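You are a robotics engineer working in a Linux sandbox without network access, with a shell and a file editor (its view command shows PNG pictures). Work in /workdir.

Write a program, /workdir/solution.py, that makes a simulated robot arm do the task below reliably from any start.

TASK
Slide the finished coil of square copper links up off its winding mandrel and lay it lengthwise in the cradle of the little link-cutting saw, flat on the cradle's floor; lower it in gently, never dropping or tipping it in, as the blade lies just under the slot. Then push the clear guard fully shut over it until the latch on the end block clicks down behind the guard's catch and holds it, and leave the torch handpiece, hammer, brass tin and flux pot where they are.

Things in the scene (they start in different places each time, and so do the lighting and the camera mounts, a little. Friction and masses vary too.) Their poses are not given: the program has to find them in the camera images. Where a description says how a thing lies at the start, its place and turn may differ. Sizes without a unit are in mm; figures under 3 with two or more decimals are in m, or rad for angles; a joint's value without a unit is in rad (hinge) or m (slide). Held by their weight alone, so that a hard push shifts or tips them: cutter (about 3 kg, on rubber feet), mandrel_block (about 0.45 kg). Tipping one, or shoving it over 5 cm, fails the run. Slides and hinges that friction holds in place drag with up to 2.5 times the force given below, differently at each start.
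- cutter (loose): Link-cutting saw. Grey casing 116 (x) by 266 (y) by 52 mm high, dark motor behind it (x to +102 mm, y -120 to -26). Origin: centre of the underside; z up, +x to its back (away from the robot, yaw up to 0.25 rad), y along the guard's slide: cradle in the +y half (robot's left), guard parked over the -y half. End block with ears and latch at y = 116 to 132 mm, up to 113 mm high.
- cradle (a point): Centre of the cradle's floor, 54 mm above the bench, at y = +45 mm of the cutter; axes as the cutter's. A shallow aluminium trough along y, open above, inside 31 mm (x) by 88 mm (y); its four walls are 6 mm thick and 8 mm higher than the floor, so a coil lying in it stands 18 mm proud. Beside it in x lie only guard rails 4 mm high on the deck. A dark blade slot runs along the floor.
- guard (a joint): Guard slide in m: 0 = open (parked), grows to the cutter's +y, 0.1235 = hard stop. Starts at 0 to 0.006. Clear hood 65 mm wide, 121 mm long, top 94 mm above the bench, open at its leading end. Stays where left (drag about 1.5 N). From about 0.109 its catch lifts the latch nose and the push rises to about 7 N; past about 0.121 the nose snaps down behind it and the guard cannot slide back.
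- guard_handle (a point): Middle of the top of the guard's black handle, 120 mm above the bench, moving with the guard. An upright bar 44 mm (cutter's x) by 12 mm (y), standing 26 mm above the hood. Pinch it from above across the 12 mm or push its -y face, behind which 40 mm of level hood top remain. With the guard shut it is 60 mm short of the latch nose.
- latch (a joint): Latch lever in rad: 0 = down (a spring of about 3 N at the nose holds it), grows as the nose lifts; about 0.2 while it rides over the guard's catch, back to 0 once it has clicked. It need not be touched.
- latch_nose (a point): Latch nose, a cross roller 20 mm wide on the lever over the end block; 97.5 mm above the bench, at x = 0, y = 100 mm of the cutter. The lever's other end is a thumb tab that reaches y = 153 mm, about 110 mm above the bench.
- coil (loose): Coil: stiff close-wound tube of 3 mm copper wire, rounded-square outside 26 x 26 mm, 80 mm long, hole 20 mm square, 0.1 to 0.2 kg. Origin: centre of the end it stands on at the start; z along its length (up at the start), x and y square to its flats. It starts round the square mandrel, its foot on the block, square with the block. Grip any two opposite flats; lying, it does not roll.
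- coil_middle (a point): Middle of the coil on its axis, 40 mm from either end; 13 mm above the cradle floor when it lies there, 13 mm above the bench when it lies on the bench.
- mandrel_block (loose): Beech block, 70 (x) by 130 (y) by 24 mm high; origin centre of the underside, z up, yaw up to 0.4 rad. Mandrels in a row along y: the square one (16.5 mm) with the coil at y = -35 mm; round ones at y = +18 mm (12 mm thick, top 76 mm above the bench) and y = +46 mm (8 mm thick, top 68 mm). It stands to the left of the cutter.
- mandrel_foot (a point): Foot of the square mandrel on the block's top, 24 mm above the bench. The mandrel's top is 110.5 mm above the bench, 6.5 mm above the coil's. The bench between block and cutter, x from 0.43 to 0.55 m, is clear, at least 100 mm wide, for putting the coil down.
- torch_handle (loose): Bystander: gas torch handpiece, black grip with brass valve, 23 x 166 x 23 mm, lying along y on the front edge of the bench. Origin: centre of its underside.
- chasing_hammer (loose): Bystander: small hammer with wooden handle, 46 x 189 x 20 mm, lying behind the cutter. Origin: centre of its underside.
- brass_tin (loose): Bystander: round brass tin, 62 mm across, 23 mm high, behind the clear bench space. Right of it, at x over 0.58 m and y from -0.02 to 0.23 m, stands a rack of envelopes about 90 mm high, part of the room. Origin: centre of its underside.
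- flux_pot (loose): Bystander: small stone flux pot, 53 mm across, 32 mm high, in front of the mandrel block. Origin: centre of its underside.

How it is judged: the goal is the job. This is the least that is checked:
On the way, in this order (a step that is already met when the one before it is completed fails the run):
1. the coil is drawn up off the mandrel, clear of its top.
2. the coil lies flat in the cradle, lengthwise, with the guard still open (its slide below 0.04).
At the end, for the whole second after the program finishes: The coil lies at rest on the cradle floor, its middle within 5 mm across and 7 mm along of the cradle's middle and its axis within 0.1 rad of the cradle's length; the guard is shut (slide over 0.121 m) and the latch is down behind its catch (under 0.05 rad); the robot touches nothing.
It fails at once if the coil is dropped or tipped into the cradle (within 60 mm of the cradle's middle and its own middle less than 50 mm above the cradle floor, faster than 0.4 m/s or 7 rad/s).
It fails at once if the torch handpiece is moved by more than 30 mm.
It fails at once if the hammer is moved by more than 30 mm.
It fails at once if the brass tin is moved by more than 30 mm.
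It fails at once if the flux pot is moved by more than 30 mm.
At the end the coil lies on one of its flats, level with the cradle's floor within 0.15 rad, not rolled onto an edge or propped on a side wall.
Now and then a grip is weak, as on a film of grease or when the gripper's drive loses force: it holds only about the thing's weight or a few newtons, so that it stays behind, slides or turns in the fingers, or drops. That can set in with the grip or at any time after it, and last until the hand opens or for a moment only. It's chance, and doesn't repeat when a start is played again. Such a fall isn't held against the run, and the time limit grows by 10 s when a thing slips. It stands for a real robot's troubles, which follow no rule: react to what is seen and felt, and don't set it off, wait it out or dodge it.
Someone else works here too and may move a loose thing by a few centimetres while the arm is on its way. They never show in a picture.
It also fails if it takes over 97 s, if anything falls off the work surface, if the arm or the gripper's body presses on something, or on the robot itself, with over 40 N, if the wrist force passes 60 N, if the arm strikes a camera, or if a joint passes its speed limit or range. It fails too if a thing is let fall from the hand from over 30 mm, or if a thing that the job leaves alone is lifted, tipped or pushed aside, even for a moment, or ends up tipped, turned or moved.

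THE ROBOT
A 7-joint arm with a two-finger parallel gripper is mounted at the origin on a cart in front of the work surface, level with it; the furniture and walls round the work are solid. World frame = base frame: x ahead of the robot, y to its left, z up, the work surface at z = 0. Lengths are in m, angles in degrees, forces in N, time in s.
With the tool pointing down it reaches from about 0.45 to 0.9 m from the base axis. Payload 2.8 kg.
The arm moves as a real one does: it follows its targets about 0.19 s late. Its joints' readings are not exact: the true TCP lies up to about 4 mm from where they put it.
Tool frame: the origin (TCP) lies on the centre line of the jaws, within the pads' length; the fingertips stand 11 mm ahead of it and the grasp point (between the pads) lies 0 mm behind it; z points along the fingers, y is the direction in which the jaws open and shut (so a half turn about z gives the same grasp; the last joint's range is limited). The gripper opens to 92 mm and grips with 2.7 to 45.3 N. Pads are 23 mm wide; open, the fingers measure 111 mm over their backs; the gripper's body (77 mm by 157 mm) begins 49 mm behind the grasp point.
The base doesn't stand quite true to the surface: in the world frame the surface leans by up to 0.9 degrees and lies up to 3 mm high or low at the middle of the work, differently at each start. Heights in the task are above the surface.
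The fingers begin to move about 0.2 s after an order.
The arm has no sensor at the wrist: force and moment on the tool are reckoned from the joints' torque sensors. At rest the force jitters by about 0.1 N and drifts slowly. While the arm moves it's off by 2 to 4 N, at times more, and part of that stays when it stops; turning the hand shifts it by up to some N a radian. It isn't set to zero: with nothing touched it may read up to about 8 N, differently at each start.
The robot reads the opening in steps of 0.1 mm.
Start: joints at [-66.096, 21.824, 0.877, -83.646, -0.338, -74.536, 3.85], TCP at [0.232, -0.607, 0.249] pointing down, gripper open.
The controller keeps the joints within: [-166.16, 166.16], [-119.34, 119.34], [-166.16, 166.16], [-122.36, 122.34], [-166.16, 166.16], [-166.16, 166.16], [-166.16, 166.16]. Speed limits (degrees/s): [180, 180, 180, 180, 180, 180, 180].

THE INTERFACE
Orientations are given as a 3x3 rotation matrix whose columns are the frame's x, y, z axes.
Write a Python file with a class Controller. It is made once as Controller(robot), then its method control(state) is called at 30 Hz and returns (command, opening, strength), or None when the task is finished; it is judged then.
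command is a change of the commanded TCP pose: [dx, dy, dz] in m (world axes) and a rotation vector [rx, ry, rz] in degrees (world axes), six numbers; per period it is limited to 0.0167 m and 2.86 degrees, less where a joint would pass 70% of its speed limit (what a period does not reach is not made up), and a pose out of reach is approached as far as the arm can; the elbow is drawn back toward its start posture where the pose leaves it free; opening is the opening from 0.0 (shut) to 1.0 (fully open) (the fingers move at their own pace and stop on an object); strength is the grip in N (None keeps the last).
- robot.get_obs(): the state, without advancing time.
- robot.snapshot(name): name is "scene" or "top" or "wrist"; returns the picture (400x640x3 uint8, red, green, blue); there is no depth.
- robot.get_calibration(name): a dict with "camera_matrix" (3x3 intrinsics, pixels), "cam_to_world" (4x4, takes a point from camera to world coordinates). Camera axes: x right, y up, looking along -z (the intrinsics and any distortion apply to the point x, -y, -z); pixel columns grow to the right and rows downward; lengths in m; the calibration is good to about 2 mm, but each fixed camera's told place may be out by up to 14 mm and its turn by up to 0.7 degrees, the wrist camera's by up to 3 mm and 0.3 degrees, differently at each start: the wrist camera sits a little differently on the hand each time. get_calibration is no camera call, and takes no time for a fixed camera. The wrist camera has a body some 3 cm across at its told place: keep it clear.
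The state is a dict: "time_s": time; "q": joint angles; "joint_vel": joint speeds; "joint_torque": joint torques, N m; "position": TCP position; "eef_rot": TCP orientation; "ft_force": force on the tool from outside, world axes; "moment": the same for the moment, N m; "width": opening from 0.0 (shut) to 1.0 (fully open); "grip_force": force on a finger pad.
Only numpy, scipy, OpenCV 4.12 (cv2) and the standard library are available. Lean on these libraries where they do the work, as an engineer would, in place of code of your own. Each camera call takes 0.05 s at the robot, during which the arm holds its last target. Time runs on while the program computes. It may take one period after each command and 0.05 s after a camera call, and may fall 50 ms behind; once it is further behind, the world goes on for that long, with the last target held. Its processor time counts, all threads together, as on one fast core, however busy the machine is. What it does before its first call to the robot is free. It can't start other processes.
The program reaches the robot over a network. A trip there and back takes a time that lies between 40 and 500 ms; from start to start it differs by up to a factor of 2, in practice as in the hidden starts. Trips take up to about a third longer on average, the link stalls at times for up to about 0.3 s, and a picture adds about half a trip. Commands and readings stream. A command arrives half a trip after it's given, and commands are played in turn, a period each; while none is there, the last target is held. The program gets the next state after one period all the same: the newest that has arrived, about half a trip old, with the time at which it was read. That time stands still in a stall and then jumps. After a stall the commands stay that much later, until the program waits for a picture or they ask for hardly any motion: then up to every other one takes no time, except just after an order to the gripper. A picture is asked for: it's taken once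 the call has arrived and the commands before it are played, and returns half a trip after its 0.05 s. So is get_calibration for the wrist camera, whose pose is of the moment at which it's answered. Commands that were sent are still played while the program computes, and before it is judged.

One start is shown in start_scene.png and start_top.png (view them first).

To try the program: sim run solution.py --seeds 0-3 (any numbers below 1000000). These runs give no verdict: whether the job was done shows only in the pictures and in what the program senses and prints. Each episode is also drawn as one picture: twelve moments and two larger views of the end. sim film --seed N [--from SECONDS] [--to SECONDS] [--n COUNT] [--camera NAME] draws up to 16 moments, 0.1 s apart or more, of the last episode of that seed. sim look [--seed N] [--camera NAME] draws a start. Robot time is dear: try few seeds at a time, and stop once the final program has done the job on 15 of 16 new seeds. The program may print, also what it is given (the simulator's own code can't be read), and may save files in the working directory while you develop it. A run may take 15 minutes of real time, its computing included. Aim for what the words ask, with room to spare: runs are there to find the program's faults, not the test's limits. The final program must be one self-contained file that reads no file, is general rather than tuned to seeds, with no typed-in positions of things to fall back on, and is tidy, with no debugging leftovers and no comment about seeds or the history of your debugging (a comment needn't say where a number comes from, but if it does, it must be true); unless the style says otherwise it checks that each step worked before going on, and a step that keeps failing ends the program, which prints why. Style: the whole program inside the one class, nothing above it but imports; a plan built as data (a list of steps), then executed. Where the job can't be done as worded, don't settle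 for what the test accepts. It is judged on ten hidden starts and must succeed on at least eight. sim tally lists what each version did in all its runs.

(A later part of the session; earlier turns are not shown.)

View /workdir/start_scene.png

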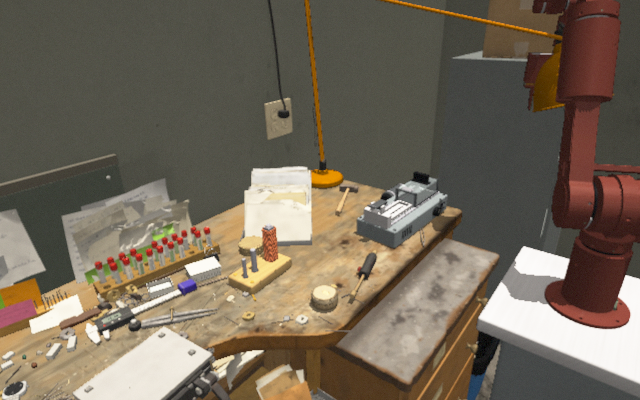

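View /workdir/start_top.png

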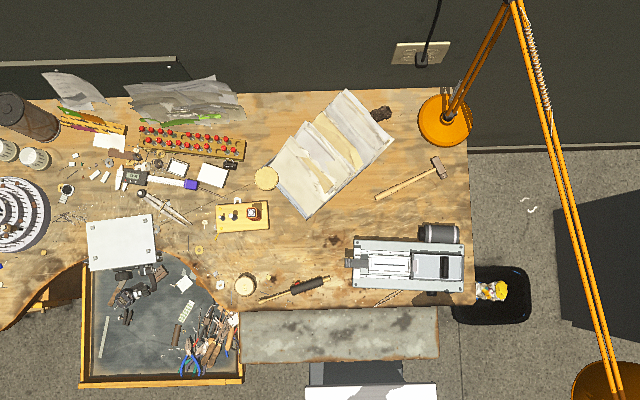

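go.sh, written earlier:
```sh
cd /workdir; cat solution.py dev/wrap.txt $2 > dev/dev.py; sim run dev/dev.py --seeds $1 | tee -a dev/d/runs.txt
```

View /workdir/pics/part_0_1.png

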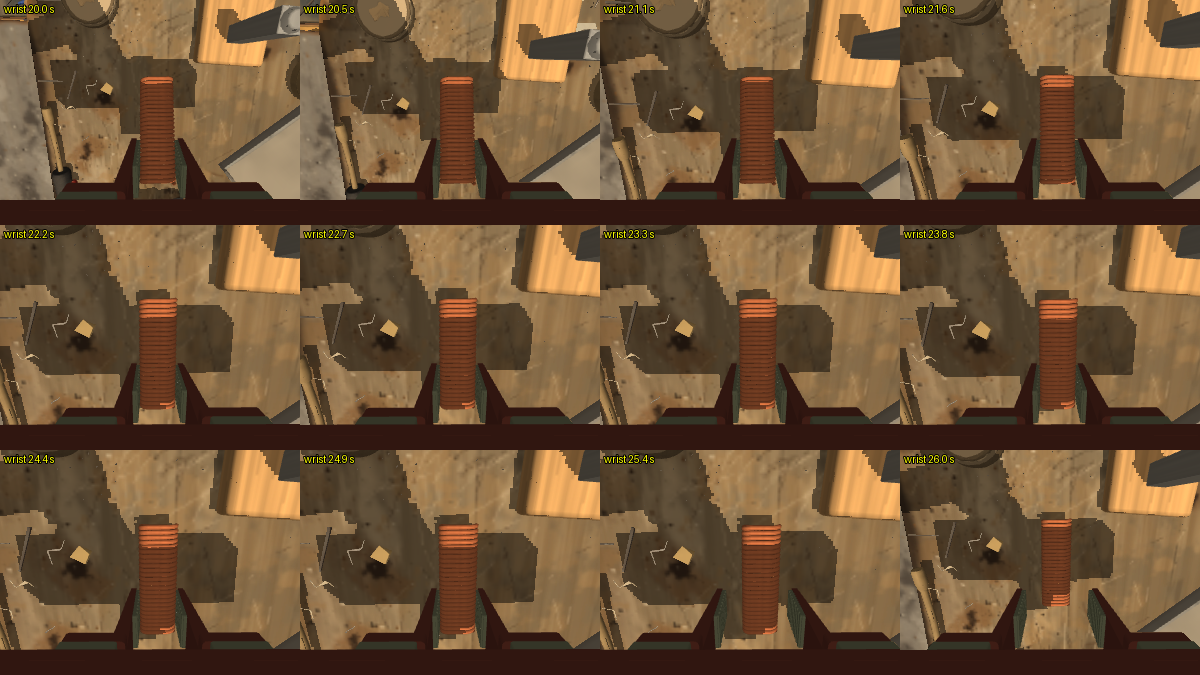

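```bash
cd /workdir; python3 - <<'E'
from dev.ed import *
rep('''        yield from self.go([pushing(-0.012, 0.155)])
        self.saw = self.fit_saw(self.wrist_view(), self.saw, 0.04)
        yield from self.travel([pushing(-0.012, 0.150)])
''','''        yield from self.go([pushing(-0.012, 0.16), pushing(-0.012, 0.14)])
''')
rep("[self.shifted(pose, z=0.002) for pose in arc], speed=0.05","[self.shifted(pose, z=0.006) for pose in arc], speed=0.05")
between("        landed = yield from self.move([self.shifted(hand, z=margin)]","        yield from self.settle()",'''        landed, gap = False, self.target[2] - hand[2, 3] - margin
        if gap > 0:
            landed = yield from self.move([self.shifted(hand, z=margin)], 0.07 if gap > 0.02 else 0.02, self.TOUCH_FORCE + 3)
        if not landed:
            landed = yield from self.move([self.shifted(hand, z=-margin - 0.004)], 0.008, self.TOUCH_FORCE)
''')
rep("        self.opening = self.FULL_OPENING if self.target[2] > 0.15 else self.opening\n","")
save()
E
bash dev/go.sh 11;  python3 -m dev.v 56915898;  python3 -m dev.f 56915898 43 55 2
```

View /tmp/a.png

```text
seed 11: ran (72.33 s, 1.14 s of it while the program computed)
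  peaks (forces smoothed over 0.04 s; joint_speed as a share of its limit): {'wrist_N': 12.44, 'joint_speed': 0.47}
  printed:
    key 56915898
    0.5 calibrate the wrist camera 
    0.5 survey the bench 
    4.7 cross over the lamp 
    7.5 find the saw  saw 434.2 -107.1 -4.8 -8.5 0.0 0.0
    11.1 find the coil  coil 542.8 285.1 52.0 75.2 90.0 0.0
    17.5 grip the standing coil  coil 540.9 288.1 58.8 75.2 90.0 0.0 tcp/coil -20.0 0.0 7.5 0.0 -25.8 0.0 w 26.0
    20.3 draw the coil up  tcp/coil -22.2 0.0 7.5 0.0 -25.8 0.0 w 26.0
       touch -1.0
    28.5 lay the coil on the bench  coil 455.0 219.1 7.9 90.0 0.0 0.0
    33.6 grip the lying coil  coil 457.4 220.2 7.9 89.8 0.0 0.0 tcp/coil -0.0 0.0 11.3 0.0 -11.5 0.0 w 25.8
    37.4 s: could not carry the coil to the saw: it has shifted in the fingers
       touch -2.3
    46.0 put down what is held 
    48.4 find the coil  coil 475.7 199.0 6.2 89.8 0.0 0.0
    53.5 grip the lying coil  coil 474.3 200.9 6.2 89.7 0.0 0.0 tcp/coil -0.0 0.0 11.3 0.0 -11.5 0.0 w 25.8
    57.3 carry the coil to the saw  saw 433.6 -107.2 -11.9 -8.6 0.0 0.0 tcp/coil 0.3 0.0 16.3 0.0 -13.8 0.0 w 25.8
       touch 0.1
    62.1 lower the coil into the cradle  coil/saw 1.6 45.6 67.1 89.8 -0.2 -0.1
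    64.6 s: could not check the coil's seat: the saw's screws and slot do not fit
    66.0 find the coil  coil 442.9 -62.9 56.1 80.8 0.0 0.0
    67.6 s: could not check the coil's seat: the saw's screws and slot do not fit
    69.1 find the coil  coil 442.8 -62.9 56.1 80.8 0.0 0.0
    70.8 s: could not check the coil's seat: the saw's screws and slot do not fit
    Stopped: 'check the coil's seat' failed 3 times.
seed 11 drawn, picture: /workdir/pics/film_18_11.png
1 run
43.02 put down wha [472.  200.7  32. ] [473.4 200.7  36.6] [-0.2  3.7 -2.1] 0 25.5 35.0
43.09 put down wha [472.  200.7  31.5] [473.3 200.6  36. ] [ 0.1  3.6 -2.4] 0 25.5 35.0
43.13 put down wha [472.  200.7  31. ] [473.4 200.6  35.7] [-0.1  3.3 -2.7] 0 25.5 35.0
43.20 put down wha [472.  200.7  30.4] [473.3 200.6  35.2] [-0.3  2.9 -3.1] 0 25.5 35.0
43.29 put down wha [472.  200.7  29.9] [473.3 200.6  34.4] [-0.3  3.  -2.7] 0 25.5 35.0
43.36 put down wha [472.  200.7  29.4] [473.3 200.6  33.8] [-0.4  2.9 -2.2] 0 25.5 35.0
43.42 put down wha [472.  200.7  28.8] [473.3 200.6  33.3] [-0.1  2.7 -2.7] 0 25.5 35.0
43.47 put down wha [472.  200.7  28.3] [473.3 200.6  33. ] [-0.1  2.4 -2.7] 0 25.5 35.0
43.53 put down wha [472.  200.7  27.8] [473.3 200.6  32.4] [-0.2  2.5 -2.6] 0 25.5 35.0
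43.63 put down wha [472.  200.7  27.2] [473.3 200.6  31.6] [-0.5  2.4 -2.9] 0 25.5 35.0
43.69 put down wha [472.  200.7  26.7] [473.3 200.6  31.2] [-0.2  2.7 -2.7] 0 25.5 35.0
43.76 put down wha [472.  200.7  26.2] [473.3 200.6  30.7] [-0.4  2.8 -2.6] 0 25.5 35.0
43.82 put down wha [472.  200.7  25.6] [473.3 200.6  30.2] [-0.3  3.4 -2.3] 0 25.5 35.0
43.89 put down wha [472.  200.7  25.1] [473.3 200.6  29.6] [-0.2  3.6 -2.1] 0 25.5 35.0
43.96 put down wha [472.  200.7  24.6] [473.3 200.6  29.1] [-0.2  3.4 -2.6] 0 25.5 35.0
44.02 put down wha [472.  200.7  24. ] [473.3 200.6  28.5] [-0.5  3.6 -2.4] 0 25.5 35.0
44.07 put down wha [472.  200.7  23.5] [473.4 200.6  28.2] [-0.3  4.1 -1.6] 0 25.5 35.0
44.16 put down wha [472.  200.7  23. ] [473.5 200.8  27.8] [-0.9  4.   0.4] 0 25.5 35.0
44.23 put down wha [472.  200.7  22.4] [473.7 201.   27.6] [-1.1  3.7  1.9] 0 25.5 35.0
44.30 put down wha [473.9 201.1  27.2] [473.9 201.1  27.2] [-1.9  3.5  3.8] 0 25.5 35.0
44.34 put down wha [473.9 201.1  27.2] [474.  201.3  27. ] [-2.2  3.5  5.3] 0 25.5 35.0
44.43 put down wha [473.9 201.1  27.2] [474.  201.5  26.6] [-2.5  3.2  7. ] 0 25.5 35.0
44.49 put down wha [473.9 201.1  27.2] [474.  201.7  26.3] [-2.6  3.3  6.6] 0 25.5 35.0
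44.55 put down wha [473.9 201.1  27.2] [474.1 202.   26. ] [-2.6  3.8  6.7] 0 25.5 35.0
44.59 put down wha [473.9 201.1  27.2] [474.  201.9  26. ] [-2.8  3.3  7. ] 0 25.5 35.0
44.68 put down wha [473.9 201.1  27.2] [474.  201.9  26.1] [-1.5  3.6  6.3] 25 25.5 35.0
44.69 put down wha [473.9 201.1  27.2] [474.  201.9  26.1] [-1.4  3.7  6.3] 26 25.5 35.0
44.69 put down wha [473.9 201.1  27.2] [474.  201.9  26.1] [-1.4  3.7  6.3] 27 25.5 35.0
44.89 put down wha [473.9 201.1  27.2] [474.  201.7  26.4] [-0.2  4.   4.2] 28 25.5 35.0
44.95 put down wha [473.9 201.1  27.2] [474.  201.7  26.4] [-0.4  3.7  4. ] 48 25.5 35.0
45.03 put down wha [473.9 201.1  27.2] [474.  201.7  26.4] [-0.3  3.7  4.1] 48 25.5 35.0
45.08 put down wha [473.9 201.1  27.2] [474.  201.7  26.5] [-0.2  3.8  3.9] 48 25.5 35.0
45.16 put down wha [473.9 201.1  27.2] [474.  201.7  26.4] [-0.3  3.5  3.9] 48 25.5 35.0
45.23 put down wha [473.9 201.1  27.2] [474.  201.7  26.5] [-0.3  3.5  3.9] 48 25.5 35.0
45.27 put down wha [473.9 201.1  27.2] [474.  201.7  26.5] [-0.3  3.8  2.2] 48 25.8 17.6
45.35 put down wha [473.9 201.1  27.2] [473.8 202.2  26.5] [-0.4  3.1 -1.3] 48 26.8 0.0
45.42 put down wha [473.9 201.1  27.2] [473.7 201.6  26.4] [-0.4  2.8 -1.9] 48 28.0 0.0
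45.49 put down wha [473.9 201.1  27.2] [473.7 200.8  26.5] [-0.3  2.6 -2.6] 48 37.1 0.0
45.56 put down wha [473.9 201.2  28.2] [473.9 200.5  26.7] [-0.3  2.8 -2.2] 48 45.4 0.0
45.62 put down wha [473.9 201.2  32.8] [474.  200.4  27. ] [-0.6  2.9 -2. ] 48 47.4 0.0
45.69 put down wha [473.9 201.4  41.1] [474.5 200.3  27.4] [-0.7  2.8 -2. ] 48 47.8 0.0
45.76 put down wha [474.  201.5  52. ] [474.8 200.3  27.8] [-1.2  3.1 -2.2] 48 47.9 0.0
45.82 put down wha [474.  201.7  62.8] [475.  200.3  28. ] [-0.7  3.  -2.2] 48 47.9 0.0
45.87 put down wha [474.  201.8  70.9] [475.1 200.3  28.1] [-0.6  3.  -2.3] 48 47.9 0.0
45.88 put down wha [474.  201.9  75.3] [475.2 200.3  28.2] [-0.7  2.9 -2.2] 48 47.9 0.0
46.02 find the coi [474.  201.9  76.7] [475.1 200.   31.2] [-0.3  3.2 -2.5] 48 47.9 0.0
46.09 find the coi [474.  201.9  79.6] [475.1 200.1  36.1] [-0.4  3.4 -2. ] 48 47.9 0.0
46.17 find the coi [474.  201.9  85. ] [475.3 200.5  44.7] [ 0.1  3.4 -1.8] 48 47.9 0.0
46.22 find the coi [474.  201.9  92.7] [475.6 200.8  51.6] [ 0.3  2.8 -1.3] 48 47.9 0.0
46.29 find the coi [474.  201.9 102.7] [475.9 201.4  61.5] [ 0.1  2.5 -0.8] 48 47.9 0.0
46.35 find the coi [474.  201.9 113.4] [476.  201.7  67.8] [ 0.   3.4 -0.4] 48 47.9 0.0
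46.42 find the coi [474.  201.9 124.1] [475.8 201.8  73.2] [ 0.4  3.4 -1. ] 48 47.9 0.0
46.49 find the coi [474.  201.9 134. ] [475.5 201.8  76.9] [ 0.6  3.5 -1.5] 48 47.9 0.0
46.57 find the coi [474.  201.9 141.5] [475.1 201.7  81.6] [ 0.2  4.1 -1.5] 48 47.9 0.0
46.62 find the coi [474.  201.9 146.7] [475.1 201.7  86.7] [ 0.2  3.5 -0.9] 48 47.9 0.0
46.70 find the coi [474.  201.9 149.5] [475.1 201.8  95.4] [-0.   3.3 -1.1] 48 47.9 0.0
46.76 find the coi [474.  202.  150.7] [475.3 201.9 103.4] [-0.4  4.2 -1.1] 92 47.9 0.0
46.83 find the coi [473.8 202.6 154.4] [475.5 201.9 113.2] [-0.7  4.1 -0.5] 92 47.9 0.0
46.88 find the coi [473.5 203.7 161. ] [475.6 202.  122. ] [-0.1  3.9 -0.9] 92 47.9 0.0
46.96 find the coi [473.1 205.2 170.4] [475.8 202.  132.1] [-1.3  3.4 -0. ] 92 47.9 0.0
47.02 find the coi [472.7 206.8 180.4] [475.8 202.  139.3] [-0.7  3.  -0.8] 92 47.9 0.0
47.09 find the coi [472.3 208.  188.2] [475.7 201.9 144.6] [-0.4  3.8 -0.1] 92 47.9 0.0
47.15 find the coi [472.1 208.8 193.1] [475.6 201.4 147.7] [-0.4  3.9 -0.2] 92 47.9 0.0
47.23 find the coi [472.  209.1 195. ] [475.2 201.1 151.5] [ 0.1  2.6 -1. ] 92 47.9 0.0
47.29 find the coi [472.  209.1 195. ] [474.8 201.3 156.1] [-1.2  4.1 -0.8] 92 56.8 0.0
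47.36 find the coi [472.  209.1 195. ] [474.4 201.9 162.5] [-0.9  3.  -0.3] 92 71.9 0.0
47.39 find the coi [472.  209.1 195. ] [474.2 202.5 166.3] [-0.4  3.1 -1.9] 92 80.2 0.0
47.49 find the coi [472.  209.1 195. ] [473.6 205.2 178.3] [ 0.   3.9 -1.4] 92 90.6 0.0
47.55 find the coi [472.  209.1 195. ] [473.1 207.3 184.3] [ 0.2  4.2 -0.9] 92 91.6 0.0
47.62 find the coi [472.  209.1 195. ] [472.7 209.7 189.9] [-0.7  6.  -1. ] 92 91.9 0.0
47.70 find the coi [472.  209.1 195. ] [472.9 209.9 193.1] [ 0.4  5.6 -1. ] 92 92.0 0.0
47.76 find the coi [472.  209.1 195. ] [472.9 209.7 194.4] [ 0.   5.2 -1.4] 92 92.0 0.0
47.79 find the coi [472.  209.1 195. ] [472.9 209.6 194.8] [-0.   5.1 -1.2] 92 92.0 0.0
47.90 find the coi [472.  209.1 195. ] [472.9 209.6 195.6] [ 0.1  5.5 -1.7] 92 92.0 0.0
47.96 grip the lyi [472.1 208.6 194.4] [472.9 209.6 195.8] [ 0.3  5.3 -1.5] 92 92.0 0.0
48.49 grip the lyi [472.5 206.2 191.3] [474.1 208.7 196.8] [-0.8  5.7 -0.9] 92 92.0 0.0
48.57 grip the lyi [473.1 201.8 185.8] [474.1 208.8 196.8] [-0.5  5.5 -0.8] 92 92.0 0.0
48.62 grip the lyi [474.  196.5 177.2] [474.  208.9 196.8] [-0.7  5.4 -0.9] 92 92.0 0.0
48.69 grip the lyi [474.8 191.1 164.9] [474.  208.9 196.8] [-0.5  6.  -0.7] 92 92.0 0.0
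48.75 grip the lyi [475.4 187.2 150.8] [474.1 209.2 196.4] [-1.   5.  -0.3] 92 92.0 0.0
48.82 grip the lyi [475.7 185.3 135.3] [474.  210.2 194.3] [-2.1  6.9  0.3] 92 92.0 0.0
48.89 grip the lyi [475.7 185.1 118.9] [474.6 207.4 189.7] [-0.8  5.2 -0.4] 92 92.0 0.0
48.96 grip the lyi [475.7 185.1 105.1] [474.4 203.7 183.8] [-0.5  4.8 -0. ] 92 92.0 0.0
49.00 grip the lyi [475.7 185.1  95.1] [474.  201.  179.2] [-0.7  4.3  0.2] 92 92.0 0.0
49.09 grip the lyi [475.7 185.1  88.7] [475.5 194.8 165.8] [-1.   4.7  0.1] 92 92.0 0.0
49.16 grip the lyi [475.7 185.1  86.1] [477.1 189.2 153. ] [ 0.4  4.2 -0.6] 92 92.0 0.0
49.22 grip the lyi [475.7 185.1  86.1] [478.1 185.  140.7] [-0.2  2.7 -0.4] 92 92.0 0.0
49.28 grip the lyi [475.7 185.1  86.1] [478.5 183.1 126.7] [-0.2  4.1 -1.1] 92 92.0 0.0
49.36 grip the lyi [475.7 185.1  86.1] [477.8 185.  112.8] [-0.1  3.4 -1.6] 92 92.0 0.0
49.42 grip the lyi [475.7 185.1  86.1] [477.2 186.3 104.4] [ 0.1  5.2 -0.9] 92 92.0 0.0
49.50 grip the lyi [475.7 185.1  86.1] [477.  186.3  96.1] [-0.5  4.  -0.6] 92 92.0 0.0
49.56 grip the lyi [475.7 185.1  86.1] [477.2 185.6  92.8] [-0.4  4.4 -0.7] 92 92.0 0.0
49.60 grip the lyi [475.7 185.1  86.1] [477.5 184.9  91.3] [-0.7  4.5 -0.7] 92 92.0 0.0
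49.67 grip the lyi [475.7 185.1  86.1] [477.7 184.   89.5] [-1.4  3.7 -0.4] 92 92.0 0.0
49.73 grip the lyi [475.7 185.1  86.1] [477.6 184.3  88.9] [-1.4  4.2 -0.5] 92 92.0 0.0
49.79 grip the lyi [475.7 185.1  86.1] [477.6 184.4  88.4] [-1.7  4.2 -0.8] 92 92.0 0.0
49.88 grip the lyi [475.7 185.1  86.1] [477.4 184.6  87.9] [-1.7  4.1 -0.6] 92 92.0 0.0
50.27 grip the lyi [475.4 185.7  85.5] [477.1 184.9  87.3] [-1.2  4.  -0.6] 92 92.0 0.0
50.35 grip the lyi [475.2 186.5  83.5] [477.  184.9  87.3] [-1.2  4.1 -0.6] 92 92.0 0.0
50.42 grip the lyi [474.9 187.7  80. ] [477.1 184.9  87.3] [-1.1  4.  -0.8] 92 92.0 0.0
50.47 grip the lyi [474.6 189.1  75.1] [477.  184.9  87.3] [-1.1  4.1 -0.6] 92 92.0 0.0
50.56 grip the lyi [474.5 190.6  68.8] [477.  184.9  87.2] [-1.   4.2 -0.5] 92 92.0 0.0
50.62 grip the lyi [474.5 191.9  62.2] [477.1 184.9  86.9] [-0.9  4.3 -1.3] 92 92.0 0.0
50.68 grip the lyi [474.6 193.3  55.7] [477.1 185.2  85.9] [-1.3  4.  -0.5] 92 92.0 0.0
50.75 grip the lyi [474.6 194.6  49.3] [476.9 185.9  83.8] [-1.1  3.2 -0.5] 92 92.0 0.0
50.81 grip the lyi [474.6 195.6  44.1] [476.7 187.   80.9] [-2.3  3.7  0.1] 92 92.0 0.0
50.89 grip the lyi [474.6 196.4  40.3] [476.4 188.7  75.1] [-0.5  3.6 -0.8] 92 92.0 0.0
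50.95 grip the lyi [474.6 196.9  38. ] [476.2 189.9  70.2] [-0.6  4.1 -0.4] 92 92.0 0.0
51.01 grip the lyi [474.6 197.   37.1] [476.  191.2  64.9] [-0.8  3.9 -0.5] 92 92.0 0.0
51.09 grip the lyi [474.6 197.   37.1] [475.8 193.1  57.2] [-0.3  3.9 -0.6] 92 92.0 0.0
51.14 grip the lyi [474.6 197.   37.1] [475.7 194.2  52.9] [-0.4  3.6 -0.4] 92 92.0 0.0
51.21 grip the lyi [474.6 197.   37.1] [475.5 195.4  47.9] [-1.   3.8 -0.1] 92 92.0 0.0
51.28 grip the lyi [474.6 197.   37.1] [475.4 196.6  43.6] [-0.   4.3 -1. ] 92 92.0 0.0
51.36 grip the lyi [474.6 197.   37.1] [475.4 197.2  40.9] [ 0.1  4.1 -1.9] 92 92.0 0.0
51.40 grip the lyi [474.6 197.   37.1] [475.5 197.3  40.1] [ 0.5  4.  -1.6] 92 92.0 0.0
51.47 grip the lyi [474.6 197.   37.1] [475.6 197.3  39.3] [-0.1  3.9 -1.3] 92 92.0 0.0
51.54 grip the lyi [474.6 197.   37.1] [475.8 197.3  38.8] [-0.7  3.5 -1.1] 92 92.0 0.0
51.62 grip the lyi [474.6 197.1  36.9] [475.9 197.2  38.6] [-0.7  3.8 -0.9] 42 92.0 0.0
51.98 grip the lyi [474.6 197.3  36. ] [476.  196.9  38.4] [-0.9  3.6 -1.5] 42 92.0 0.0
52.06 grip the lyi [474.6 197.6  34.4] [475.9 196.9  38.3] [-1.   3.6 -1.2] 42 92.0 0.0
52.11 grip the lyi [474.5 198.1  32. ] [475.9 196.9  38.3] [-0.8  3.4 -1.1] 42 92.0 0.0
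52.18 grip the lyi [474.5 198.7  28.9] [475.9 196.8  38.3] [-0.8  3.7 -1.2] 42 92.0 0.0
52.24 grip the lyi [474.4 199.3  25.6] [476.  196.9  38.2] [-0.5  3.6 -0.8] 42 92.0 0.0
52.32 grip the lyi [474.4 199.9  22.6] [476.  197.   37.6] [-0.7  3.8 -1.1] 42 91.0 0.0
52.37 grip the lyi [474.3 200.4  20.2] [476.  197.2  36.7] [-0.6  3.8 -0.9] 42 83.3 0.0
52.45 grip the lyi [474.3 200.7  18.6] [475.9 197.6  34.9] [-0.1  4.4 -1. ] 42 64.1 0.0
52.50 grip the lyi [474.3 200.9  17.7] [475.9 197.9  33.3] [ 0.4  5.  -1.8] 42 51.6 0.0
52.57 grip the lyi [474.3 200.9  17.5] [475.9 198.4  30.8] [-0.1  4.7 -2. ] 42 44.4 0.0
52.63 grip the lyi [474.3 200.9  17.5] [475.7 199.   28. ] [-0.5  4.  -1.9] 42 42.7 0.0
52.72 grip the lyi [474.3 200.9  17.5] [475.6 199.6  24.6] [-0.4  4.  -1.3] 42 42.1 0.0
52.79 grip the lyi [474.3 200.9  17.5] [475.6 200.1  22.2] [-0.2  3.5 -0.6] 42 42.1 0.0
52.85 grip the lyi [474.3 200.9  17.5] [475.5 200.3  20.8] [ 0.1  3.5 -1. ] 42 41.9 0.0
52.92 grip the lyi [474.3 200.9  17.5] [475.5 200.5  19.8] [-0.1  3.6 -0.6] 42 41.9 0.0
52.98 grip the lyi [474.3 200.9  17.5] [475.6 200.6  19.3] [ 0.   3.7 -0.7] 42 41.9 0.0
53.05 grip the lyi [474.3 200.9  17.5] [475.6 200.7  19. ] [-0.   3.8 -0.7] 0 41.9 0.0
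53.11 grip the lyi [474.3 200.9  17.5] [475.7 200.8  18.9] [ 0.2  3.6 -0.5] 0 41.9 0.0
53.18 grip the lyi [474.3 200.9  17.5] [475.7 200.8  18.8] [ 0.2  3.7 -0.4] 0 41.9 0.0
53.23 grip the lyi [474.3 200.9  17.5] [475.6 200.8  18.8] [ 0.1  3.8 -0.7] 0 41.9 0.0
53.30 grip the lyi [474.3 200.9  17.5] [475.6 200.8  18.8] [-0.   3.4 -0.6] 0 41.9 0.0
53.38 grip the lyi [474.3 200.9  17.5] [475.6 200.8  18.7] [-0.1  3.5 -0.6] 0 41.9 0.0
53.42 grip the lyi [474.3 200.9  17.5] [475.6 200.9  18.7] [ 0.   3.8 -0.5] 0 41.9 0.0
53.51 grip the lyi [474.3 200.9  17.5] [475.6 200.8  18.7] [-0.2  3.7 -0.3] 0 31.5 0.0
53.58 carry the co [474.3 200.9  19.3] [475.9 200.9  18.7] [ 0.   4.5 -0.4] 0 25.8 35.0
53.58 carry the co [474.4 200.9  23.4] [475.9 200.9  18.7] [ 0.   4.5 -0.4] 0 25.8 35.0
53.58 carry the co [474.4 200.9  29.9] [475.9 200.9  18.7] [ 0.   4.5 -0.4] 0 25.8 35.0
53.58 carry the co [474.5 200.9  38.8] [475.9 200.9  18.7] [ 0.   4.5 -0.4] 0 25.8 35.0
53.85 carry the co [474.7 200.9  49.5] [475.9 200.9  18.7] [-0.1  4.  -0.2] 0 25.8 35.0
53.92 carry the co [474.8 200.9  60.1] [475.9 200.9  18.7] [-0.2  4.3 -0.3] 0 25.8 35.0
53.99 carry the co [474.9 200.9  70.8] [475.9 200.9  18.7] [0.  4.1 0.1] 0 25.8 35.0
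54.06 carry the co [475.  200.9  81.5] [475.9 200.9  18.7] [ 0.   4.2 -0.3] 0 25.8 35.0
54.12 carry the co [475.1 200.9  92.1] [475.5 200.7  19.1] [ 0.2  3.7 -2.4] 0 25.8 35.0
54.17 carry the co [475.2 200.9 102.8] [474.4 200.5  21. ] [-0.1  3.9 -2.7] 0 25.8 35.0
54.24 carry the co [475.4 200.9 113.5] [472.  199.9  26.6] [-0.7  4.7 -4.2] 0 25.8 35.0
54.33 carry the co [475.5 200.9 124.1] [473.3 200.   36.9] [-1.   5.  -4.3] 0 25.8 35.0
54.38 carry the co [475.5 200.6 134.5] [474.3 200.2  45.7] [-0.3  3.6 -2.9] 0 25.8 35.0
54.45 carry the co [475.3 198.2 142.6] [475.2 200.5  56.3] [ 0.1  3.5 -2.2] 0 25.8 35.0
54.52 carry the co [474.8 193.5 148.3] [475.6 200.7  66.9] [-1.3  4.6 -1.9] 0 25.8 35.0
54.58 carry the co [473.9 186.4 151.5] [475.8 200.7  76.2] [-0.1  4.2 -2.6] 0 25.8 35.0
54.65 carry the co [472.6 177.  152.2] [475.9 200.8  88.1] [-0.3  3.1 -2.3] 0 25.8 35.0
54.73 carry the co [471.2 166.4 151.7] [476.  200.8 100. ] [-0.6  3.4 -2.6] 0 25.8 35.0
54.78 carry the co [469.8 155.8 151.3] [476.1 200.8 109.3] [-0.8  4.  -3. ] 0 25.8 35.0
54.84 carry the co [468.4 145.3 150.8] [476.2 200.8 118.6] [-0.8  4.8 -2.2] 0 25.8 35.0
54.92 carry the co [467.  134.7 150.3] [476.2 200.1 129.7] [-0.7  3.9 -2.7] 0 25.8 35.0
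54.99 carry the co [465.6 124.1 149.8] [475.7 198.6 139. ] [-0.2  3.9 -3.3] 0 25.8 35.0
```

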